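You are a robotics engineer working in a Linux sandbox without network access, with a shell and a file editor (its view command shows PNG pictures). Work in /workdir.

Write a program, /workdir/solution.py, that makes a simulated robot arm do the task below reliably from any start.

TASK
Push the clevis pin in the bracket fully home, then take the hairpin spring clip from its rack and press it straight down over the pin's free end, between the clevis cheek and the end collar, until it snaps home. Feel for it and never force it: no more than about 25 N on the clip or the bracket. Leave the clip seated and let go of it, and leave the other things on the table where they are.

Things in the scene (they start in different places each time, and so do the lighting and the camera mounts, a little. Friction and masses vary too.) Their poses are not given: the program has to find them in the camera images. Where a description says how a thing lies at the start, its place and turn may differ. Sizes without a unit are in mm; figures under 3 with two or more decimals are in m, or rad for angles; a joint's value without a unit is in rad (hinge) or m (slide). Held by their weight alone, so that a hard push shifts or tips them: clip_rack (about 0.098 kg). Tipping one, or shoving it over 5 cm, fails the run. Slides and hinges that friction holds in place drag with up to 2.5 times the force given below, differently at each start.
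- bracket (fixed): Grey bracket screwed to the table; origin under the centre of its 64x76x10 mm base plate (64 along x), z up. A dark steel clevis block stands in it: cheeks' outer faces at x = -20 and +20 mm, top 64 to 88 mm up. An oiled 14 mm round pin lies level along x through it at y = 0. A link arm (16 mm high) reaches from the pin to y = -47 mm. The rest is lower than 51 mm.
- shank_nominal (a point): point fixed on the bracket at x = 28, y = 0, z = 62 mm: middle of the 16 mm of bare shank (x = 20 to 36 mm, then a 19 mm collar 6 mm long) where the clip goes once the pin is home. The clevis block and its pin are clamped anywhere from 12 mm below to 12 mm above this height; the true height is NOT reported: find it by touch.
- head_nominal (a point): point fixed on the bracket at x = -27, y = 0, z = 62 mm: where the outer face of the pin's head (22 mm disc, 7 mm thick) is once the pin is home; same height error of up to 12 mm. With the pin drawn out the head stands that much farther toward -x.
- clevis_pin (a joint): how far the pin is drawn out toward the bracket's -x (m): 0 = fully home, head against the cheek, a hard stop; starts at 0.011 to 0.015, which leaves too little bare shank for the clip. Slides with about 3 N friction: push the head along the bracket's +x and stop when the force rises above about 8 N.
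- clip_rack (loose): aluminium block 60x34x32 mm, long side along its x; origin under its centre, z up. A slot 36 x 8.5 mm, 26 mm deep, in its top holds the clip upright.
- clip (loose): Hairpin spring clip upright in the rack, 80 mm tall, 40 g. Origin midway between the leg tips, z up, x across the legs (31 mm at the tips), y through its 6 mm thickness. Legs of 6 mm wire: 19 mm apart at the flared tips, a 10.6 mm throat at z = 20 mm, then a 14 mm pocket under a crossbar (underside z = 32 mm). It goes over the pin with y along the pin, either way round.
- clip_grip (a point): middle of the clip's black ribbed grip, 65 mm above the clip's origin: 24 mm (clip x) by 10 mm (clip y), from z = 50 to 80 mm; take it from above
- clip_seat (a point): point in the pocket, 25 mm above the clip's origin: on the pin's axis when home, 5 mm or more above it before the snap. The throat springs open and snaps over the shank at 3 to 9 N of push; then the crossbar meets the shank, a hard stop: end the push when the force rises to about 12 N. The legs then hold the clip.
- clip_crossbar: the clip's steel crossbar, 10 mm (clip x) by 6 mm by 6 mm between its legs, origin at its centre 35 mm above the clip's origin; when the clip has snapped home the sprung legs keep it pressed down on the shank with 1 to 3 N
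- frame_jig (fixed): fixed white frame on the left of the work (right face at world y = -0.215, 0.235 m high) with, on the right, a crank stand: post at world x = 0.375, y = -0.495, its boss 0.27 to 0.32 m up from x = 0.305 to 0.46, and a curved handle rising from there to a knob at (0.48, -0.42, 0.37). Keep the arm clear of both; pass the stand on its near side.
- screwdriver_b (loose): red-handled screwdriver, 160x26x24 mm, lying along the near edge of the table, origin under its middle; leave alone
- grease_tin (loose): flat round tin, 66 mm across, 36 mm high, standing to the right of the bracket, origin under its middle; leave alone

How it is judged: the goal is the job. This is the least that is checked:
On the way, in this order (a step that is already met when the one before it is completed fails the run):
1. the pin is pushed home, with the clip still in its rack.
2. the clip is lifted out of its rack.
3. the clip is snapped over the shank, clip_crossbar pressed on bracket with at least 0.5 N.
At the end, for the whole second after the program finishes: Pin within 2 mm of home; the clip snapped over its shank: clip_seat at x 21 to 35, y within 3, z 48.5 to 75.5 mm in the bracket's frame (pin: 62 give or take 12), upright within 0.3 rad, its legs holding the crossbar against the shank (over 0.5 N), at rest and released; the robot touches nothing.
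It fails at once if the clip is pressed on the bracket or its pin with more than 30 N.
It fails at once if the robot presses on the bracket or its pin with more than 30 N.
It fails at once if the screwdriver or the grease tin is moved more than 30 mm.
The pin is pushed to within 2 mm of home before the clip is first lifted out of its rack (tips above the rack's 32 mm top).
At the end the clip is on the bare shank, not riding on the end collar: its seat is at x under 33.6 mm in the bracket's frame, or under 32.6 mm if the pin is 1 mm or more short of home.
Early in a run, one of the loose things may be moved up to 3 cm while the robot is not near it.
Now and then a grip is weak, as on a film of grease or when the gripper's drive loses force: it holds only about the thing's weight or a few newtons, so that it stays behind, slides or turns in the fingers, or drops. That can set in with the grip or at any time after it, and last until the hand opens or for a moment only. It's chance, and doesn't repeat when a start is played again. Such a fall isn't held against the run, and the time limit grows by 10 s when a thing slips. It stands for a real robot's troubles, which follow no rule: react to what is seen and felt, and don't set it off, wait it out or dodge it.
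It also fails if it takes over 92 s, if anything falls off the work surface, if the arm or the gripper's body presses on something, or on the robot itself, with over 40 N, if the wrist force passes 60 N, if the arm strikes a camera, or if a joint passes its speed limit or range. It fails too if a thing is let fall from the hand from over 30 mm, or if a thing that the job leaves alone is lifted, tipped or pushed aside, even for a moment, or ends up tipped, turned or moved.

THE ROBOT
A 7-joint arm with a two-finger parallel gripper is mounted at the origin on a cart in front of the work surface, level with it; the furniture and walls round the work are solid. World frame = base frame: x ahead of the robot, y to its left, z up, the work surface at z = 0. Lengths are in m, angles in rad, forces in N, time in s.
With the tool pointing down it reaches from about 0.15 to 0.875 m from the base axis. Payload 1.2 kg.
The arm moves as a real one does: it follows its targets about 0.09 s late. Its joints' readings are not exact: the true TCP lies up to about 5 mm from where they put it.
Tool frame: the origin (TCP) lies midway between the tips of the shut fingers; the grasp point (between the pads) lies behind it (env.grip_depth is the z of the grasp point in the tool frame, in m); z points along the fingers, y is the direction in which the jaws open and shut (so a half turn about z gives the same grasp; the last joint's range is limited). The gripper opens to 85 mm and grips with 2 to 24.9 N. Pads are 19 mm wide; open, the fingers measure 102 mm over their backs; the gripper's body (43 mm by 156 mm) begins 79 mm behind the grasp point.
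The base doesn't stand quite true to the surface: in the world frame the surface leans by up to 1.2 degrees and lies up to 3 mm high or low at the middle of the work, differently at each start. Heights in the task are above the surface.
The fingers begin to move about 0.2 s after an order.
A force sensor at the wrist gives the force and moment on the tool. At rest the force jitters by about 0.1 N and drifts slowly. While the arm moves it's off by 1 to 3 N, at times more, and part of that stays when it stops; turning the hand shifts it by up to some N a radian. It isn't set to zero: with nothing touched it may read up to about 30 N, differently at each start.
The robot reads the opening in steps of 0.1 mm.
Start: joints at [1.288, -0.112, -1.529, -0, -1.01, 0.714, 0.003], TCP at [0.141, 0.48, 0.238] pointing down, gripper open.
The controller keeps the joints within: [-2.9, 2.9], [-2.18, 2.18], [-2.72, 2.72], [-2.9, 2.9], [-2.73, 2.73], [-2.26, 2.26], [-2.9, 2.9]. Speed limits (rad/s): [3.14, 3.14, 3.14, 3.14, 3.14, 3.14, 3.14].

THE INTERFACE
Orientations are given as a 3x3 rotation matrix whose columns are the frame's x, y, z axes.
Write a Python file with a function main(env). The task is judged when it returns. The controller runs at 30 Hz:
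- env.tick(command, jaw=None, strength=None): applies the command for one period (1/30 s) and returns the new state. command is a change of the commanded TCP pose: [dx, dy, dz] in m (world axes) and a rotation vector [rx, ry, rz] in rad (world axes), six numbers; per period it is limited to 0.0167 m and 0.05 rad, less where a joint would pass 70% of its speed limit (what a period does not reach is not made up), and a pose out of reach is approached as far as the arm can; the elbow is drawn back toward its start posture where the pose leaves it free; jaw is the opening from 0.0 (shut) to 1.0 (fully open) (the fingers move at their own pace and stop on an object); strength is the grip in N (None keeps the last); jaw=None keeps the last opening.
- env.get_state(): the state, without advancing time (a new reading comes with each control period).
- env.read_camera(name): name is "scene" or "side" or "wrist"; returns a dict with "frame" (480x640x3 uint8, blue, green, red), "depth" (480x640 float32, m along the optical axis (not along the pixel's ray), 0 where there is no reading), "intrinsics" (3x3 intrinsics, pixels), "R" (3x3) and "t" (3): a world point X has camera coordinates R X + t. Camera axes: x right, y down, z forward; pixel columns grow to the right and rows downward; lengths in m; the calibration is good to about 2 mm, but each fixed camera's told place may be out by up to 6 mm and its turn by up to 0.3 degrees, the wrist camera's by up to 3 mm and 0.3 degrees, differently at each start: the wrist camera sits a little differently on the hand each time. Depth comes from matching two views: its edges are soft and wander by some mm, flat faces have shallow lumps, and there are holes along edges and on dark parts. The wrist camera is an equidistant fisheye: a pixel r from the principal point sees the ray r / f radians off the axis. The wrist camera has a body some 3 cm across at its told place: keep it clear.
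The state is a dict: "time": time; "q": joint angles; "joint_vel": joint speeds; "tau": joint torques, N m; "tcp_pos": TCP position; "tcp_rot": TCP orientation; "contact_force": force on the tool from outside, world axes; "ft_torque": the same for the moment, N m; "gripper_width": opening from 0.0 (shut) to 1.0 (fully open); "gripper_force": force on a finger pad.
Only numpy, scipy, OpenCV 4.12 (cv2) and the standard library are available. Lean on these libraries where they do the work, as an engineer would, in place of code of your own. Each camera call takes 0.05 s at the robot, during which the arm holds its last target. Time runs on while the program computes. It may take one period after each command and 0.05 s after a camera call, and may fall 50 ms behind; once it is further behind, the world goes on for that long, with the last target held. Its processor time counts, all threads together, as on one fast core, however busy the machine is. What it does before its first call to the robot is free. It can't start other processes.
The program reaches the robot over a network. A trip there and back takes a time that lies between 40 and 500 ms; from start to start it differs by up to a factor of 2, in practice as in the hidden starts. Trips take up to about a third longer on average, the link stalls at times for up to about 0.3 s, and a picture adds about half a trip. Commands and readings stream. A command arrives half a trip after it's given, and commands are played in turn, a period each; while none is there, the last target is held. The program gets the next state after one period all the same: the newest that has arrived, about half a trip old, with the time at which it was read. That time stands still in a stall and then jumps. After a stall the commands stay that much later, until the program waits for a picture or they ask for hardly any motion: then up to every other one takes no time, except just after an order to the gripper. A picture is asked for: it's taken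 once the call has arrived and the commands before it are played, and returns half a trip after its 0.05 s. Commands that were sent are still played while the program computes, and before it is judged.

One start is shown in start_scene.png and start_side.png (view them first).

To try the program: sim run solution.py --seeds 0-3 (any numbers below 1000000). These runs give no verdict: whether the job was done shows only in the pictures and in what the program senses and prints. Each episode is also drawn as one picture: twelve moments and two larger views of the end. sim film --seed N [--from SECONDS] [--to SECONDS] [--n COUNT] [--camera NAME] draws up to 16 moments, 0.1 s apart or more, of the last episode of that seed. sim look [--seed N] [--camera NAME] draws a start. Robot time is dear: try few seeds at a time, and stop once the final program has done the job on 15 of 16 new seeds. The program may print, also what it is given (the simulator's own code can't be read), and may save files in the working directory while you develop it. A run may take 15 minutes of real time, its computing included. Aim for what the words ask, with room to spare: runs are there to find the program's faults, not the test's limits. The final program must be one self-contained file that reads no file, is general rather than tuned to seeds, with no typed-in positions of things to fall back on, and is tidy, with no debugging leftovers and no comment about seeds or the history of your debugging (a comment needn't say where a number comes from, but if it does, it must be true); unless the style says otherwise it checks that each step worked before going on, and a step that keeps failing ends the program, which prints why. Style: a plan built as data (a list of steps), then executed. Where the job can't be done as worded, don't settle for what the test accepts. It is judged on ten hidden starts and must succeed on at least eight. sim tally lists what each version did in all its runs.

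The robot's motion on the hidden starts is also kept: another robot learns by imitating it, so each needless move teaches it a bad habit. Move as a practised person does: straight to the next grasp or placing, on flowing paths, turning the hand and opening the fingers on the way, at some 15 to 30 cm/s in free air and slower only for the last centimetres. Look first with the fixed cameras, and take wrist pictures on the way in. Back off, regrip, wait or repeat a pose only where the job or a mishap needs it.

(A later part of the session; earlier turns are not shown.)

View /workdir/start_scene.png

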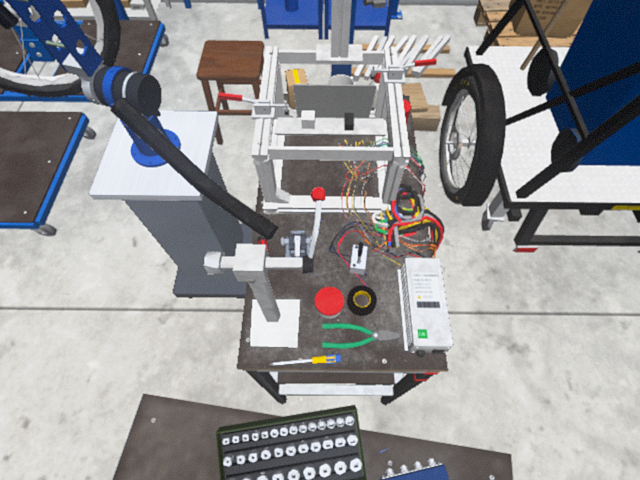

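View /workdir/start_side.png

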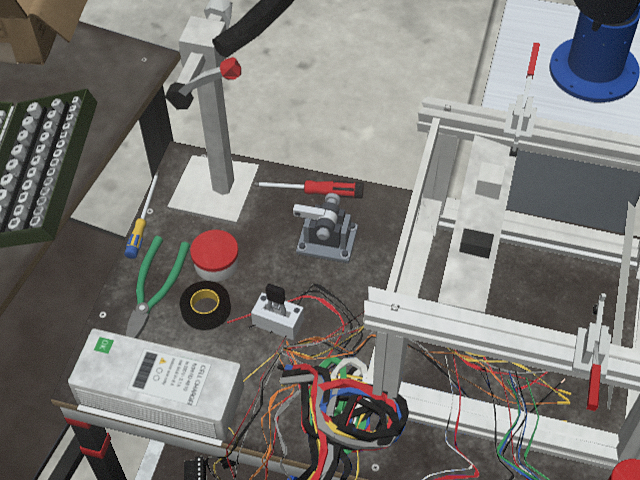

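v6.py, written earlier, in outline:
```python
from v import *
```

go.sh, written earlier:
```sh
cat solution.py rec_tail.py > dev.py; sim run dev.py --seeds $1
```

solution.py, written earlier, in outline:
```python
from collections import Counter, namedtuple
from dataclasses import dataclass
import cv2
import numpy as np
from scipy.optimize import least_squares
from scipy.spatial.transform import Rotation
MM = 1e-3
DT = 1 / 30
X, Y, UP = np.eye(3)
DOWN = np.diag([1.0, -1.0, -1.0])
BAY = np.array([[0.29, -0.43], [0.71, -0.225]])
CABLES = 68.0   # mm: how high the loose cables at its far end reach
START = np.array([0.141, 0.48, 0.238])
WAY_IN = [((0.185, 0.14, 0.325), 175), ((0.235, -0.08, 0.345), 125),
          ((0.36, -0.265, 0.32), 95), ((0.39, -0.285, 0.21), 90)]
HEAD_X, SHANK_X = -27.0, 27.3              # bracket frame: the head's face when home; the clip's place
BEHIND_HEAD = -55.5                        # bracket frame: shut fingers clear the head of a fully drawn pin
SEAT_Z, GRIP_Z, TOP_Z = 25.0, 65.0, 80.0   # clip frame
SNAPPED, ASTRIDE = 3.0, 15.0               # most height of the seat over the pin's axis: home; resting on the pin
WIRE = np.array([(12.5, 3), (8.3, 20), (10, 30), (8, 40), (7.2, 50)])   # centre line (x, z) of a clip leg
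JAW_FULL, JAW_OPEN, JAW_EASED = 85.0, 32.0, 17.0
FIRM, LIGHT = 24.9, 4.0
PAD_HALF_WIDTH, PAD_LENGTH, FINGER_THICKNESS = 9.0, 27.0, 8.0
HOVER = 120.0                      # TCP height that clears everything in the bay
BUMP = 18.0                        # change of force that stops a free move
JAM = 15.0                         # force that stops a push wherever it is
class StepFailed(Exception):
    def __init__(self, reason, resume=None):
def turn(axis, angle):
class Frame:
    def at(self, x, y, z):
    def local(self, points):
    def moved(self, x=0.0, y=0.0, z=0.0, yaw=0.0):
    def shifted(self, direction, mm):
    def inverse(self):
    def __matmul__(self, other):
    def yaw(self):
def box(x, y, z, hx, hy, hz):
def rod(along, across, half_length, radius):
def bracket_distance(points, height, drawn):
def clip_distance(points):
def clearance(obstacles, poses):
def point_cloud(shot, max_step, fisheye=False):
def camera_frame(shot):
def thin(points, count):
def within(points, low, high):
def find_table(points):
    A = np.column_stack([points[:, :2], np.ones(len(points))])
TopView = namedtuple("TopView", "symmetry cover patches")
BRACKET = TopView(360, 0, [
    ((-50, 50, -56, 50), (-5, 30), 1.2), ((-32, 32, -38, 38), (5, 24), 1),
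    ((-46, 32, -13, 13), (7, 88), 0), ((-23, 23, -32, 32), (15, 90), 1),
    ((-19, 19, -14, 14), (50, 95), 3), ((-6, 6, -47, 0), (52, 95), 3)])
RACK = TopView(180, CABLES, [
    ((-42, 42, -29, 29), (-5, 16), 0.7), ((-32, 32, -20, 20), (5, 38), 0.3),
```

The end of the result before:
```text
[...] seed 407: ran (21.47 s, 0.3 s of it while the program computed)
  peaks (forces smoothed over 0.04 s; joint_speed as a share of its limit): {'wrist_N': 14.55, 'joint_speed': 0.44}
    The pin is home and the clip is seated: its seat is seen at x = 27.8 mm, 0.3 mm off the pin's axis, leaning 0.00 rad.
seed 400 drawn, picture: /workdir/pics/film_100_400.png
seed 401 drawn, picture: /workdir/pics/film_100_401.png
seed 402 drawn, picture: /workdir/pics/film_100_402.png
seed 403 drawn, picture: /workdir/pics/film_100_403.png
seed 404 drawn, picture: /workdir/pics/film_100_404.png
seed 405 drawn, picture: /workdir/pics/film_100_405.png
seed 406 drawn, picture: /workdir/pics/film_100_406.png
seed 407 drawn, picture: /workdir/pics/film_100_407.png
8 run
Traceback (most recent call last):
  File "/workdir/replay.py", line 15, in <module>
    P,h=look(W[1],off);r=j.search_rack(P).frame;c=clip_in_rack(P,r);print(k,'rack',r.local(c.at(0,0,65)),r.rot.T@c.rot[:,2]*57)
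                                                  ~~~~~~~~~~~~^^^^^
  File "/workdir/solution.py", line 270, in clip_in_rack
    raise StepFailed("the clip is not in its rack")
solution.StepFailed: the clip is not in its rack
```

```bash
cd /workdir; sh go.sh 402 | tee out.txt; k=$(grep ' id ' out.txt | awk '{print $2}'); cat > t8.py <<'E'
from solution import *
from v6 import plot
import pickle,sys
np.set_printoptions(precision=1,suppress=True,linewidth=200)
class E:
    grip_depth=-.0115
    def get_state(s): return s.s
    def read_camera(s,n): return s.d[n]
log,pics=pickle.load(open('data/run_%s.pkl'%sys.argv[1],'rb'))
e=E();e.s=pics[0][2];e.d={p[0]:p[1] for p in pics[:3]};j=Job(e);survey(j);c=pics[3][1];print(j.bracket.pos*1e3,np.degrees(j.bracket.yaw),j.rack.pos*1e3)
P=point_cloud(c,.008,True);h=camera_frame(c)@j.mount;off=finger_offset(h.local(P));P-=h.rot@off*MM;T=find_table(P);print(off,T.pos*1e3,T.rot[:,2]*57)
P=within(P,j.bracket.pos-.11,j.bracket.pos+.11);m=search(P,T,BRACKET);b=m.frame;print(m.score,b.pos*1e3,np.degrees(b.yaw))
L=within(b.local(P),[-60,-55,3],[50,55,100]);cv2.imwrite('pics/a.png',np.hstack([plot(L,1,0,2,(-50,50),(-60,50),(0,90)),plot(L,2,0,1,(0,100),(-60,50),(-50,50)),cv2.resize(c['frame'][100:400,140:440],(600,600))]))
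E
python3 t8.py $k
```

View /workdir/pics/a.png

```text
seed 402: ran (10.37 s, 0.57 s of it while the program computed)
  peaks (forces smoothed over 0.04 s; joint_speed as a share of its limit): {'wrist_N': 1.07, 'joint_speed': 0.42}
  printed:
    id 10969
    find_pin failed at 6.9 s: what is seen does not fit the bracket
    find_pin failed at 7.6 s: what is seen does not fit the bracket
    find_pin failed at 8.2 s: what is seen does not fit the bracket
    find_pin failed at 8.9 s: what is seen does not fit the bracket
    Giving up: what is seen does not fit the bracket.
seed 402 drawn, picture: /workdir/pics/film_101_402.png
1 run
[ 620.  -300.9    7.7] -129.99835274678546 [ 497.  -309.9    6.8]
[1.9 0.8 1.7] [-0.  -0.  -5.6] [-0.1  0.5 57. ]
0.5371598 [ 695.  -394.    -0.4] 120.00135121532723
```

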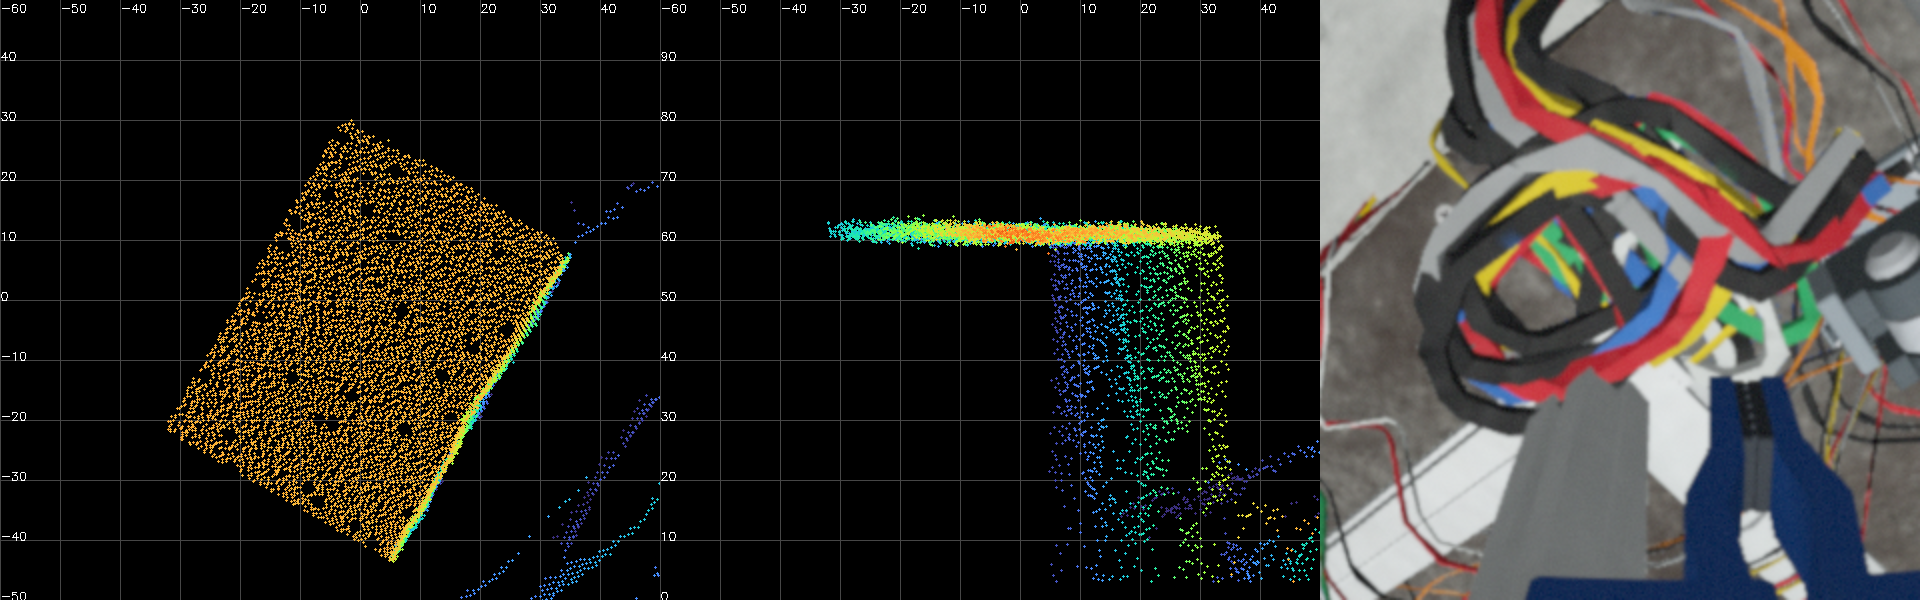

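```bash
cd /workdir && cat solution.py && ls && cat t3.py t6.py t8.py go.sh
```

```text
"""Push the clevis pin home, then snap the hairpin clip over its free end.

The fixed cameras give the rough places of the bracket and the rack and show the furniture to
keep clear of. Wrist depth pictures, fitted to models of the parts, give the exact places, and
both pushes end on force. The job itself is the list PLAN at the end of the file.

World coordinates are in m; coordinates in a part's or the tool's own frame are in mm.
"""
from collections import Counter, namedtuple
from dataclasses import dataclass

import cv2
import numpy as np
from scipy.optimize import least_squares
from scipy.spatial.transform import Rotation

MM = 1e-3
DT = 1 / 30
X, Y, UP = np.eye(3)
DOWN = np.diag([1.0, -1.0, -1.0])

# The workplace. BAY is the strip of table between the white frame and the crank stand.
BAY = np.array([[0.29, -0.43], [0.71, -0.225]])
CABLES = 68.0   # mm: how high the loose cables at its far end reach
START = np.array([0.141, 0.48, 0.238])
# The way into the bay, as (TCP, hand yaw in degrees): close to the base past the crank that
# overhangs the frame's left side, over the frame's clamp, then down beside its right face.
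WAY_IN = [((0.185, 0.14, 0.325), 175), ((0.235, -0.08, 0.345), 125),
          ((0.36, -0.265, 0.32), 95), ((0.39, -0.285, 0.21), 90)]

# The parts (mm).
HEAD_X, SHANK_X = -27.0, 27.3              # bracket frame: the head's face when home; the clip's place
BEHIND_HEAD = -55.5                        # bracket frame: shut fingers clear the head of a fully drawn pin
SEAT_Z, GRIP_Z, TOP_Z = 25.0, 65.0, 80.0   # clip frame
SNAPPED, ASTRIDE = 3.0, 15.0               # most height of the seat over the pin's axis: home; resting on the pin
WIRE = np.array([(12.5, 3), (8.3, 20), (10, 30), (8, 40), (7.2, 50)])   # centre line (x, z) of a clip leg

# The hand (mm, N).
JAW_FULL, JAW_OPEN, JAW_EASED = 85.0, 32.0, 17.0
FIRM, LIGHT = 24.9, 4.0
PAD_HALF_WIDTH, PAD_LENGTH, FINGER_THICKNESS = 9.0, 27.0, 8.0
HOVER = 120.0                      # TCP height that clears everything in the bay
BUMP = 18.0                        # change of force that stops a free move
JAM = 15.0                         # force that stops a push wherever it is


class StepFailed(Exception):
    """A step did not do what it should have; `resume` overrides where the plan goes on."""

    def __init__(self, reason, resume=None):
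        super().__init__(reason)
        self.resume = resume


def turn(axis, angle):
    return Rotation.from_rotvec(axis * angle).as_matrix()


@dataclass
class Frame:
    pos: np.ndarray
    rot: np.ndarray

    def at(self, x, y, z):
        return self.pos + self.rot @ np.array([x, y, z]) * MM

    def local(self, points):
        return (points - self.pos) @ self.rot / MM

    def moved(self, x=0.0, y=0.0, z=0.0, yaw=0.0):
        return Frame(self.at(x, y, z), self.rot @ turn(UP, yaw))

    def shifted(self, direction, mm):
        return Frame(self.pos + direction * mm * MM, self.rot)

    def inverse(self):
        return Frame(-self.pos @ self.rot, self.rot.T)

    def __matmul__(self, other):
        return Frame(self.pos + self.rot @ other.pos, self.rot @ other.rot)

    @property
    def yaw(self):
        return np.arctan2(self.rot[1, 0], self.rot[0, 0])


# ------------------------------------------------------------------------------------ shapes

def box(x, y, z, hx, hy, hz):
    """Signed distance to a box round the origin with the given half sizes."""
    a, b, c = abs(x) - hx, abs(y) - hy, abs(z) - hz
    outside = np.sqrt(np.maximum(a, 0) ** 2 + np.maximum(b, 0) ** 2 + np.maximum(c, 0) ** 2)
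    return outside + np.minimum(np.maximum(np.maximum(a, b), c), 0)


def rod(along, across, half_length, radius):
    """Signed distance to a cylinder, from the distances along and off its axis."""
    a, b = abs(along) - half_length, across - radius
    return np.hypot(np.maximum(a, 0), np.maximum(b, 0)) + np.minimum(np.maximum(a, b), 0)


def bracket_distance(points, height, drawn):
    """Signed distance to the bracket with its pin at `height` and `drawn` out."""
    x, y, z = points.T
    w = z - height
    r = np.hypot(y, w)
    return np.minimum.reduce([
        box(x, y, z - 5, 32, 38, 5),                               # base plate
        rod(z - 13, np.hypot(abs(x) - 25, abs(y) - 31), 3, 4.5),   # screws
        box(x, abs(y) - 26, z - 30, 16.5, 4, 20),                  # guides
        box(abs(x) - 13.7, y, w + 20, 6.3, 22, 23),                # cheeks
        rod(abs(x) - 13.7, r, 6.3, 14),                            # their round tops
        rod(x, r, 6, 13.5),                                        # link eye
        box(x, y + 25, w - 8.5, 6, 22, 8),                         # link arm
        rod(x + drawn + 23.5, r, 3.5, 11),                         # head
        rod(x + drawn - 8, r, 28, 7),                              # shank
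        rod(x + drawn - 39, r, 3, 9.5)])                           # collar


def clip_distance(points):
    """Signed distance to the clip's outside: the space between its legs counts as filled."""
    x, y, z = points.T
    out = abs(x) - np.interp(z, WIRE[:, 1], WIRE[:, 0])
    legs = np.where(out > 0, np.hypot(out, y), out + abs(y)) - 3
    legs = np.maximum(legs, np.maximum(-z, z - GRIP_Z))
    return np.minimum(box(x, y, z - GRIP_Z, 10, 3, 13) - 2, legs)


def clearance(obstacles, poses):
    """Least distance (mm) from the hand, its camera and the wrist to the obstacle points."""
    least = np.inf
    for pose in poses:
        near = obstacles[np.linalg.norm(obstacles[:, :2] - pose.pos[:2], axis=1) < 0.18]
        x, y, z = pose.local(near).T
        wrist = pose.at(0, 0, -302)
        right = np.cross(pose.rot[:, 2], wrist * [1, 1, 0])
        right /= np.linalg.norm(right)
        along = (near - wrist) @ right
        across = np.linalg.norm(near - wrist - np.outer(along, right), axis=1)
        least = np.min([box(x, y, z + 132, 22, 78, 43),                                 # gripper body
                        rod(z + 240, np.hypot(x, y), 70, 28),                           # wrist
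                        rod(along / MM - 38, across / MM, 48, 36),                      # wrist motor
                        np.sqrt((x + 73) ** 2 + (y - 14) ** 2 + (z + 151) ** 2) - 24],  # camera
                       initial=least)
    return least


# -------------------------------------------------------------------------------- perception

def point_cloud(shot, max_step, fisheye=False):
    """World points of a depth picture, without its holes and depth edges."""
    depth, K = shot["depth"], shot["intrinsics"]
    step = cv2.morphologyEx(depth, cv2.MORPH_GRADIENT, np.ones((3, 3), np.uint8))
    v, u = np.nonzero((depth > 0) & (step < max_step))
    x, y = (u - K[0, 2]) / K[0, 0], (v - K[1, 2]) / K[1, 1]
    if fisheye:
        angle = np.hypot(x, y) + 1e-9
        stretch = np.tan(angle) / angle
        x, y = x * stretch, y * stretch
    z = depth[v, u]
    return (np.column_stack([x * z, y * z, z]) - shot["t"]) @ shot["R"]


def camera_frame(shot):
    return Frame(shot["t"], shot["R"]).inverse()


def thin(points, count):
    return points[::max(1, len(points) // count)]


def within(points, low, high):
    """The points whose leading coordinates lie between `low` and `high`."""
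    part = points[:, :len(low)]
    return points[np.all((part > low) & (part < high), axis=1)]


def find_table(points):
    """Frame in the plane of the table top, at the world origin."""
    points = thin(within(points, [*BAY[0] - 0.05, -0.025], [*BAY[1], 0.025]), 4000)
    if len(points) < 500:
        raise StepFailed("the table is not in view")
    A = np.column_stack([points[:, :2], np.ones(len(points))])
    plane = np.array([0, 0, np.percentile(points[:, 2], 35)])
    for band in (8, 5, 3, 2, 2):
        near = abs(A @ plane - points[:, 2]) < band * MM
        plane = np.linalg.lstsq(A[near], points[near, 2], rcond=None)[0]
    return Frame(plane[2] * UP, turn(X, plane[1]) @ turn(Y, -plane[0]))


# Top views for the coarse search, as patches ((x0, x1, y0, y1), (lowest, highest), weight).
# A later patch covers an earlier one. What lies over a patch, up to the height `cover`, doesn't count.
TopView = namedtuple("TopView", "symmetry cover patches")
BRACKET = TopView(360, 0, [
    ((-50, 50, -56, 50), (-5, 30), 1.2), ((-32, 32, -38, 38), (5, 24), 1),
    ((-46, 32, -13, 13), (7, 88), 0), ((-23, 23, -32, 32), (15, 90), 1),
    ((-19, 19, -14, 14), (50, 95), 3), ((-6, 6, -47, 0), (52, 95), 3)])
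RACK = TopView(180, CABLES, [
    ((-42, 42, -29, 29), (-5, 16), 0.7), ((-32, 32, -20, 20), (5, 38), 0.3),
    ((-28, 28, -15, 15), (26, 38), 2), ((-17, 17, -10, 10), (26, 92), 0.3),
    ((-7, 7, -7, 7), (CABLES, 95), 6)])
Match = namedtuple("Match", "score frame")


def search(points, table, view):
    """Where a top view best agrees with the height map of the bay; the score is 1 at most."""
    cell, half = 3.0, 20
    low = BAY[0] / MM - half * cell
    size = ((BAY[1] - BAY[0]) / MM / cell).astype(int) + 2 * half
    local = within(table.local(points), [*low, -20], [*low + (size - 1) * cell, 100])
    height = np.full(size, -np.inf)
    np.maximum.at(height, tuple(np.round((local[:, :2] - low) / cell).astype(int).T), local[:, 2])
    votes = [np.float32(np.isfinite(height) * np.select([height < lo, height < hi, height < view.cover], [-1, 1, 0], -1))
             for _, (lo, hi), _ in view.patches]
    gx, gy = np.mgrid[-half:half + 1, -half:half + 1] * cell
    best = Match(-np.inf, None)
    for yaw in np.radians(np.arange(0, view.symmetry, 10)):
        x, y = np.cos(yaw) * gx + np.sin(yaw) * gy, np.cos(yaw) * gy - np.sin(yaw) * gx
        label = np.full(gx.shape, -1)
        for k, ((x0, x1, y0, y1), _, _) in enumerate(view.patches):
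            label[(x >= x0) & (x <= x1) & (y >= y0) & (y <= y1)] = k
        kernels = [np.float32(label == k) * patch[2] for k, patch in enumerate(view.patches)]
        score = sum(cv2.matchTemplate(vote, kernel, cv2.TM_CCORR)
                    for vote, kernel in zip(votes, kernels)) / np.sum(kernels)
        if score.max() > best.score:
            spot = low + (np.array(np.unravel_index(score.argmax(), score.shape)) + half) * cell
            best = Match(score.max(), table.moved(*spot, yaw=yaw))
    return best


def locate(name, matches):
    """The frame of the best of several matches."""
    best = max(matches, key=lambda match: match.score)
    if best.score < 0.25:
        raise StepFailed(f"the {name} is not to be seen")
    return best.frame


def fit(name, residuals, start):
    """Robust least squares on distances in mm; most of the points must end up on the model."""
    for scale in (3.0, 0.8):
        result = least_squares(residuals, start, loss="cauchy", f_scale=scale,
                               max_nfev=20, xtol=1e-4, ftol=1e-3)
        start = result.x
    if np.mean(abs(result.fun) < 1.5) < 0.6:
        raise StepFailed(f"what is seen does not fit the {name}")
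    return result.x


def fit_bracket(points, guess, drawn):
    """The bracket's frame, the height of its pin and how far the pin is drawn out."""
    local = guess.local(points)
    upper = within(local, [-54, -56, 40], [50, 48, 100])
    plate = within(local, [-38, -44, 6], [38, 44, 20])
    if len(upper) < 300:
        raise StepFailed("the bracket is not in view")
    local = np.vstack([thin(upper, 1800), thin(plate, 500)])

    def residuals(p):
        return bracket_distance((local - p[:3]) @ turn(UP, p[3] / 40), p[4], p[5])

    p = fit("bracket", residuals, [0, 0, 0, 0, np.percentile(upper[:, 2], 90) - 16, drawn])
    return guess.moved(*p[:3], yaw=p[3] / 40), p[4], p[5]


def clip_in_rack(points, rack):
    """The frame of the clip standing in the rack, from the top of its grip."""
    tall = within(rack.local(points), [-25, -16, CABLES + 5], [25, 16, 105])
    if len(tall) < 60:
        raise StepFailed("the clip is not in its rack")
    top = tall[tall[:, 2] > np.percentile(tall[:, 2], 90) - 2.5]
    long_side = np.linalg.eigh(np.cov(top[:, :2].T))[1][:, 1]
    yaw = np.arctan(long_side[1] / long_side[0])
    middle = np.percentile(top @ turn(UP, yaw), [3, 97], axis=0).mean(axis=0)
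    return rack.moved(yaw=yaw).moved(*middle - TOP_Z * UP)


def fit_clip(points, guess):
    """The clip's frame, from the points round the guess.

    Its plane comes from a line through the points seen edge on, its place in the plane from its outline.
    """
    local = within(guess.local(points), [-32, -12, -15], [32, 12, 105]) - GRIP_Z * UP
    if len(local) < 60:
        raise StepFailed("the clip is not there")
    x, y, z = np.median(local[local[:, 2] > np.percentile(local[:, 2], 90) - 3], axis=0)   # the grip's top
    local = thin(within(local, [-32, y - 6, z - TOP_Z + 6], [32, y + 6, z + 6]), 700)
    _, y0, z0 = local.mean(axis=0)
    rise = local[:, 2] - z0
    slope = rise @ (local[:, 1] - y0) / (rise @ rise + 2e4)   # damped: at times little but the top shows
    plane = Frame((y0 - slope * z0) * Y * MM, turn(X, -np.arctan(slope)))
    local = plane.local(local * MM)

    def residuals(p):
        return clip_distance((local - [p[0], 0, p[1]]) @ turn(Y, p[2] / 40) + GRIP_Z * UP)

    p = fit("clip", residuals, [x, z - (TOP_Z - GRIP_Z), 0])
    in_plane = Frame(np.array([p[0], 0, p[1]]) * MM, turn(Y, p[2] / 40))
    return (guess.moved(z=GRIP_Z) @ plane @ in_plane).moved(z=-GRIP_Z)


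def between_pads(clip):
    """A clip's frame, given in the tool frame, once the pads have centred and squared it."""
    y = Y * np.copysign(1, clip.rot[1, 1])
    z = clip.rot[:, 2] * [1, 0, 1]
    z /= np.linalg.norm(z)
    return Frame(clip.at(0, 0, GRIP_Z) * [1, 0, 1], np.column_stack([np.cross(y, z), y, z])).moved(z=-GRIP_Z)


def finger_offset(local):
    """Where the wrist camera sees the shut fingers, less where they are in the tool frame."""
    flank = within(local, [-17, -16, -22], [-3, 16, -10])
    if len(flank) < 100:
        raise StepFailed("the shut fingers are not in view")
    x = np.median(flank[:, 0]) + PAD_HALF_WIDTH
    y = np.percentile(flank[:, 1], [2, 98]).mean()
    heel = within(local, [x - 5, y - 2, -PAD_LENGTH - 7], [x + 5, y + 2, -PAD_LENGTH + 7])
    return np.array([x, y, np.median(heel[:, 2]) + PAD_LENGTH if len(heel) > 10 else 0.0])


# ----------------------------------------------------------------------------------- the arm

Leg = namedtuple("Leg", "pose speed jaw", defaults=[None])

# A push slows (mm/s) near its stop or above `slow_force`. The arm gives like a spring, so
# leading the last reading by at most `lead` mm bounds the force however late the readings are.
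# `steer` is the rate (1/s) at which a sideways drift of the hand is taken out before contact.
Push = namedtuple("Push", "fast slow slow_force stop_force lead steer")
PIN_PUSH = Push(fast=25, slow=13, slow_force=8.5, stop_force=10, lead=20, steer=0)
CLIP_PUSH = Push(fast=19, slow=8, slow_force=2.5, stop_force=9, lead=10, steer=1.5)


class Arm:
    """Streams poses to the controller and keeps track of the commanded one."""
< truncated lines 335-478 >
...  self.arm.hold(0.1)
        shot = self.env.read_camera("wrist")
        self.arm.state = self.env.get_state()
        hand = camera_frame(shot) @ self.mount
        return point_cloud(shot, 0.008, fisheye=True) - hand.rot @ self.camera_offset * MM, hand

    def search_rack(self, points):
        x, y, _ = self.bracket.local(points).T
        return search(points[(abs(x) > 44) | (abs(y + 6) > 46)], find_table(points), RACK)

    def at_bracket(self, x, z, tilt):
        return Frame(self.bracket.at(x, 0, z), hand_rot(self.bracket, X, tilt))

    def at_rack(self, z, tilt):
        return Frame(self.rack.at(0, 0, z), hand_rot(self.rack, Y, tilt))

    def grasp(self, clip, rot):
        return Frame(clip.at(0, 0, GRIP_Z) - rot[:, 2] * self.env.grip_depth, rot)

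    def way_up(self):
        """Legs off whatever the fingers lean on and up to where they are free to move sideways."""
        clear = self.arm.target.shifted(self.bracket.rot[:, 0], -self.back_off)
        legs = [Leg(clear, 0.06)] if self.back_off else []
        self.back_off = 0.0
        return legs + [Leg(clear.shifted(UP, max(0.0, HOVER - self.table.local(clear.pos)[2])), 0.2)]

    def over_shank(self, gap):
        """Hand pose that holds the clip's seat `gap` mm short of the pin's axis, aimed at it."""
        rot = hand_rot(self.bracket, X, self.place_tilt)
        axis = self.bracket.at(SHANK_X, 0, self.pin_height)
        return Frame(axis - rot @ self.held.at(0, 0, SEAT_Z - gap), rot)

    def seat_error(self):
        """The clip's seat, from where it should be, in the bracket's frame."""
        return self.bracket.local(self.clip.at(0, 0, SEAT_Z)) - [SHANK_X, 0, self.pin_height]

    def lean(self):
        return np.arccos(min(1.0, self.clip.rot[:, 2] @ self.bracket.rot[:, 2]))

    def see_clip(self, points, hand):
        """Update the clip's frame from a view in which it is at the bracket."""
        points = within(points, self.clip.pos - 0.12, self.clip.pos + 0.12)
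        _, y, z = hand.local(points).T
        fingers = (z < 3) & (abs(y) > self.arm.opening / 2 - 2.5)
        bracket = bracket_distance(self.bracket.local(points), self.pin_height, 0) < 3
        self.clip = fit_clip(points[~fingers & ~bracket], self.clip)

    def see_held_clip(self, points, hand):
        self.clip = hand @ between_pads(self.held)
        self.see_clip(points, hand)
        self.held = between_pads(hand.inverse() @ self.clip)

    def room(self, poses_at):
        """Merit of each tilt of the hand: clearance up to what is enough, less a cost for tilting."""
        return np.array([min(clearance(self.obstacles, poses_at(tilt)), 28) - 20 * abs(tilt) for tilt in TILTS])

    def choose_carry_tilts(self):
        """Tilts at the rack and at the shank: equal, so the clip stays upright, unless space is short."""
        pick = self.room(lambda t: [self.at_rack(z, t) for z in (60, 90, 120, 150)])
        place = self.room(lambda t: [self.at_bracket(SHANK_X, self.pin_height + z, t) for z in (28, 55, 80)])
        apart = abs(TILTS[:, None] - TILTS)
        merit = np.minimum(pick[:, None], place)
        merit = np.where(apart > 0, np.minimum(merit, 20), merit) + 0.05 * (pick[:, None] + place) - 70 * apart
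        i, j = np.unravel_index(np.where(apart < 0.11, merit, -np.inf).argmax(), merit.shape)
        self.pick_tilt, self.place_tilt = TILTS[i], TILTS[j]


def survey(job):
    side, scene = (point_cloud(job.env.read_camera(name), 0.02) for name in ("side", "scene"))
    job.mount = camera_frame(job.env.read_camera("wrist")).inverse() @ job.arm.pose
    job.table = find_table(side)
    job.obstacles = thin(within(np.vstack([side, scene]), [0.15, -0.56, 0.14], [0.72, -0.12, 0.6]), 4000)
    job.bracket = locate("bracket", [search(side, job.table, BRACKET)])
    job.rack = locate("rack", [job.search_rack(side), job.search_rack(scene)])
    places = [(BEHIND_HEAD, HOVER), (BEHIND_HEAD, 90), (BEHIND_HEAD, 55), (HEAD_X - FINGER_THICKNESS, 55)]
    room = job.room(lambda tilt: [job.at_bracket(x, z, tilt) for x, z in places])
    job.push_tilt = TILTS[room.argmax()]


def enter_bay(job):
    hover = job.at_bracket(BEHIND_HEAD, HOVER, job.push_tilt)
    way = [Frame(np.array(pos), turn(UP, np.radians(yaw)) @ DOWN) for pos, yaw in WAY_IN]
    ahead = np.clip((hover.pos[0] - way[-1].pos[0]) / MM, 0, 60)
    way[-2:] = [way[-2].shifted(X, ahead / 2), way[-1].shifted(X, ahead)]
    job.arm.move([Leg(pose, 0.28, 0) for pose in way] + [Leg(hover, 0.2)], blend=0.6)


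def find_pin(job):
    arm = job.arm
    hover = job.at_bracket(BEHIND_HEAD, HOVER, job.push_tilt)
    if np.linalg.norm(hover.pos - arm.target.pos) > 0.01:
        arm.move(job.way_up() + [Leg(hover, 0.2, 0)])
    arm.hold(1.5, jaw=0, until=lambda: arm.opening < 1.5)
    points, hand = job.look()
    offset = finger_offset(hand.local(points))
    job.camera_offset += offset
    points -= hand.rot @ offset * MM
    job.table = find_table(points)
    near = within(points, job.bracket.pos - 0.11, job.bracket.pos + 0.11)
    guess = locate("bracket", [search(near, job.table, BRACKET)])
    job.bracket, job.pin_height, _ = fit_bracket(near, guess, drawn=13)


def push_pin(job):
    arm = job.arm
    behind = job.at_bracket(BEHIND_HEAD, job.pin_height - 6, job.push_tilt)
    arm.move([Leg(behind.shifted(UP, 25), 0.16), Leg(behind, 0.09)], blend=0.3)
    past, stopped = arm.push(job.bracket.rot[:, 0], HEAD_X - FINGER_THICKNESS - BEHIND_HEAD, PIN_PUSH)
    job.back_off = 10.0
    if not stopped or past < -2.5:
        raise StepFailed("the pin did not reach its stop")


def find_clip(job):
    job.choose_carry_tilts()
    job.arm.move(job.way_up() + [Leg(job.at_rack(HOVER, job.pick_tilt), 0.22, JAW_OPEN)])
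    points, _ = job.look()
    job.clip = clip_in_rack(points, locate("clip in its rack", [job.search_rack(points)]))
    job.rack = job.clip.moved(z=-job.table.local(job.clip.pos)[2])


def grip_clip(job):
    arm = job.arm
    job.choose_carry_tilts()
    grasp = job.grasp(job.clip, hand_rot(job.rack, Y, job.pick_tilt))
    arm.move([Leg(grasp.shifted(UP, 38), 0.14, JAW_OPEN), Leg(grasp, 0.1)], blend=0.3)
    if not arm.grip():
        arm.let_go(JAW_OPEN)
        raise StepFailed("the fingers have no firm hold of the clip")
    job.held = between_pads(grasp.inverse() @ job.clip)


def carry_clip(job):
    arm = job.arm
    out = arm.target.shifted(job.rack.rot[:, 2], 36)
    high = job.over_shank(54)
    above_rack = Frame(np.r_[0.85 * out.pos[:2] + 0.15 * high.pos[:2], high.pos[2]], out.rot)
    arm.move([Leg(out, 0.12), Leg(above_rack, 0.22), Leg(high, 0.22), Leg(job.over_shank(44), 0.1)], carrying=True)


def aim_clip(job):
    points, hand = job.look()
    job.arm.check_held()
    x, y, z = (hand @ job.held).local(points).T
    beside_clip = box(x, y, z - 40, 20, 5, 50) > 0
    job.bracket, job.pin_height, drawn = fit_bracket(points[beside_clip], job.bracket, drawn=0)
    gripped = job.held
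    job.see_held_clip(points, hand)
    slid = np.linalg.norm(job.held.at(0, 0, SEAT_Z) - gripped.at(0, 0, SEAT_Z)) / MM
    if slid > 4:
        print(f"The clip has moved {slid:.0f} mm in the fingers; allowing for it.")
    if drawn > 3:
        raise StepFailed("the pin is not home")


def press_clip(job):
    arm = job.arm

    def slipping(past, peak):
        """On the shank with a weak grip, or well into the throat without feeling it."""
        return (past > -10 and not arm.gripping) or (past > -3.5 and peak < 1.5)

    gap = min(25, (arm.target.pos - job.over_shank(0).pos) @ UP / MM)
    start = job.over_shank(gap)
    arm.move([Leg(start, 0.07)], blend=0.3, carrying=True)
    past, stopped = arm.push(-(start @ job.held).rot[:, 2], gap, CLIP_PUSH, slipping)
    job.clip = arm.pose @ job.held
    if stopped and abs(past) < 1.8:
        return
    seen = job.look()
    arm.check_held()
    job.see_held_clip(*seen)
    short = job.seat_error()[2]
    if short < SNAPPED:
        return
    if not stopped and short < ASTRIDE:
        raise StepFailed("the clip slid in the fingers instead of snapping", resume=regrip_clip)
    arm.move([Leg(job.over_shank(44), 0.08)], carrying=True)
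    raise StepFailed(f"the clip stuck {short:.0f} mm short of home")


def regrip_clip(job):
    """Take a fresh hold of a clip that stands on the shank unsnapped, before it can topple."""
    arm = job.arm
    grasp = job.grasp(job.clip, arm.target.rot)
    if arm.opening < 13 and np.linalg.norm(grasp.pos - arm.pose.pos) < 10.5 * MM:
        arm.hold(0.17, jaw=JAW_EASED)
        arm.hold(0.9, jaw=0, until=lambda: arm.opening > 13)
        grasp = arm.pose
    else:
        # The pads sit so low on the clip that they would meet the clevis: take it higher up.
        arm.let_go(max(JAW_EASED, arm.opening))
        arm.move([Leg(grasp, 0.08)], blend=0.25)
    if not arm.grip():
        raise StepFailed("the fingers have no firm hold of the clip")
    job.held = grasp.inverse() @ job.clip
    job.see_held_clip(*job.look())


def straighten_clip(job):
    """Swing a seated clip upright round the shank, held so lightly that it turns between the pads."""
    arm = job.arm
    arm.move([Leg(job.grasp(job.clip, arm.target.rot), 0.08, JAW_OPEN)])
    if not arm.grip(LIGHT):
        arm.let_go(JAW_OPEN)
        raise StepFailed("the fingers have no hold of the clip")
    seat = Frame(job.clip.at(0, 0, SEAT_Z), job.bracket.rot @ turn(UP, np.pi / 2))
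    job.clip = seat.moved(z=-SEAT_Z)
    arm.move([Leg(job.grasp(job.clip, arm.target.rot), 0.03)])


def release_clip(job):
    job.arm.let_go(JAW_OPEN)
    job.arm.move([Leg(job.arm.target.shifted(job.clip.rot[:, 2], 48), 0.14)])


def check_clip(job):
    job.see_clip(*job.look())
    along, across, short = job.seat_error()
    if abs(along) > 6 or abs(across) > 5 or short > ASTRIDE:
        raise StepFailed("the clip is not on the bare shank")
    if short > SNAPPED:
        raise StepFailed("the clip has not snapped home", resume=regrip_clip)
    if job.lean() > 0.2:
        raise StepFailed("the clip leans", resume=straighten_clip)


# Each step, the one that follows it, and the one to resume at if it fails (None ends the plan).
Step = namedtuple("Step", "action then retry")
PLAN = [
    Step(survey, then=enter_bay, retry=survey),
    Step(enter_bay, then=find_pin, retry=None),
    Step(find_pin, then=push_pin, retry=find_pin),
    Step(push_pin, then=find_clip, retry=find_pin),
    Step(find_clip, then=grip_clip, retry=find_clip),
    Step(grip_clip, then=carry_clip, retry=find_clip),
    Step(carry_clip, then=aim_clip, retry=None),
    Step(aim_clip, then=press_clip, retry=aim_clip),
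    Step(press_clip, then=release_clip, retry=aim_clip),
    Step(release_clip, then=check_clip, retry=None),
    Step(check_clip, then=None, retry=check_clip),
    # Reached only after a mishap.
    Step(regrip_clip, then=press_clip, retry=regrip_clip),
    Step(straighten_clip, then=release_clip, retry=release_clip),
]
MAX_FAILURES = 4   # of any one step


def main(env):
    job, failures = Job(env), Counter()
    steps = {step.action: step for step in PLAN}
    action = PLAN[0].action
    while action:
        try:
            action(job)
            action = steps[action].then
        except StepFailed as failure:
            print(f"{action.__name__} failed at {job.arm.state['time']:.1f} s: {failure}")
            failures[action] += 1
            action = failures[action] < MAX_FAILURES and (failure.resume or steps[action].retry)
            if not action:
                print(f"Giving up: {failure}.")
                return
    x, y, z = job.seat_error() + [SHANK_X, 0, 0]
    print(f"The pin is home and the clip is seated: its seat is seen at x = {x:.1f} mm, "
          f"{np.hypot(y, z):.1f} mm off the pin's axis, leaning {job.lean():.2f} rad.")
cap.py
data
dbg.py
dev.py
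ex.py
exlib.py
go.sh
inj.sh
inj_tail.py
kin.py
lg.py
out.txt
out1.txt
perc.py
pics
rec_tail.py
replay.py
solution.py
start_scene.png
start_side.png
summ.py
t1.py
t2.py
t3.py
t4.py
t5.py
t6.py
t7.py
t8.py
v.py
v1.py
v2.py
v2sol.py
v3.py
v4.py
v5.py
v6.py
v7.py
wp.py
from solution import *
import pickle,glob
def ms(m): return '%.2f %s %4.0f'%(m.score,np.int_(m.frame.pos[:2]*1e3),np.degrees(m.frame.yaw))
def cut(P,m): L=m.frame.local(P);return P[np.hypot(L[:,0],L[:,1])>45]
for f in sorted(glob.glob('data/start*'))+['data/run_7160.pkl']:
    d=pickle.load(open(f,'rb'))
    if 'run' in f: d={'side':d[1][0][1],'scene':d[1][1][1]}
    a,b=(point_cloud(d[n],.02) for n in('side','scene'));T=find_table(a)
    B=search(a,T,BRACKET);j=Job.__new__(Job);j.bracket=B.frame;r=j.search_rack(a);r2=j.search_rack(b)
    print(f[5:-4].ljust(14),'B',ms(B),'(%.2f)'%search(cut(a,B),T,BRACKET).score,'| R',ms(r),'(%.2f)'%j.search_rack(cut(a,r)).score,'| scene',ms(r2),'(%.2f)'%j.search_rack(cut(b,r2)).score,np.int_(B.frame.local(r.frame.pos)[:2]))
from solution import *
from v6 import plot
import pickle,glob
np.set_printoptions(precision=1,suppress=True,linewidth=200)
class E:
    grip_depth=-.0115
    def get_state(s): return s.s
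    def read_camera(s,n): return s.d[n]
for f in sorted(glob.glob('data/run_*')):
    log,pics=pickle.load(open(f,'rb'));W=[p for p in pics if p[0]=='wrist']
    if W[0][3]>0 or W[-1][3]==0: continue
    e=E();e.s=pics[0][2];e.d={p[0]:p[1] for p in pics[:3]};j=Job(e);survey(j);c=W[1][1]
    P=point_cloud(c,.008,True);h=camera_frame(c)@j.mount;off=finger_offset(h.local(P));P-=h.rot@off*MM;T=find_table(P)
    P=within(P,j.bracket.pos-.11,j.bracket.pos+.11);m=search(P,T,BRACKET);g=m.frame;print("%.2f"%m.score,end=" ");b,H,d=fit_bracket(P,g,13);b2,H2,d2=fit_bracket(P,b,13)
    print(f,off,g.local(b.pos),'%.1f %.1f %.1f'%(np.degrees(b.yaw-g.yaw),H,d),b.local(b2.pos),'%.1f %.1f'%(H2,d2))
    if '4012' in f:
        L=within(b.local(P),[-60,-55,3],[50,55,100]);cv2.imwrite('pics/a.png',np.hstack([plot(L,1,0,2,(-50,50),(-60,50),(0,90)),plot(L,2,0,1,(0,100),(-60,50),(-50,50)),cv2.resize(c['frame'][140:340,200:400],(600,600))]))
from solution import *
from v6 import plot
import pickle,sys
np.set_printoptions(precision=1,suppress=True,linewidth=200)
class E:
    grip_depth=-.0115
    def get_state(s): return s.s
    def read_camera(s,n): return s.d[n]
log,pics=pickle.load(open('data/run_%s.pkl'%sys.argv[1],'rb'))
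e=E();e.s=pics[0][2];e.d={p[0]:p[1] for p in pics[:3]};j=Job(e);survey(j);c=pics[3][1];print(j.bracket.pos*1e3,np.degrees(j.bracket.yaw),j.rack.pos*1e3)
P=point_cloud(c,.008,True);h=camera_frame(c)@j.mount;off=finger_offset(h.local(P));P-=h.rot@off*MM;T=find_table(P);print(off,T.pos*1e3,T.rot[:,2]*57)
P=within(P,j.bracket.pos-.11,j.bracket.pos+.11);m=search(P,T,BRACKET);b=m.frame;print(m.score,b.pos*1e3,np.degrees(b.yaw))
L=within(b.local(P),[-60,-55,3],[50,55,100]);cv2.imwrite('pics/a.png',np.hstack([plot(L,1,0,2,(-50,50),(-60,50),(0,90)),plot(L,2,0,1,(0,100),(-60,50),(-50,50)),cv2.resize(c['frame'][100:400,140:440],(600,600))]))
cat solution.py rec_tail.py > dev.py; sim run dev.py --seeds $1
```

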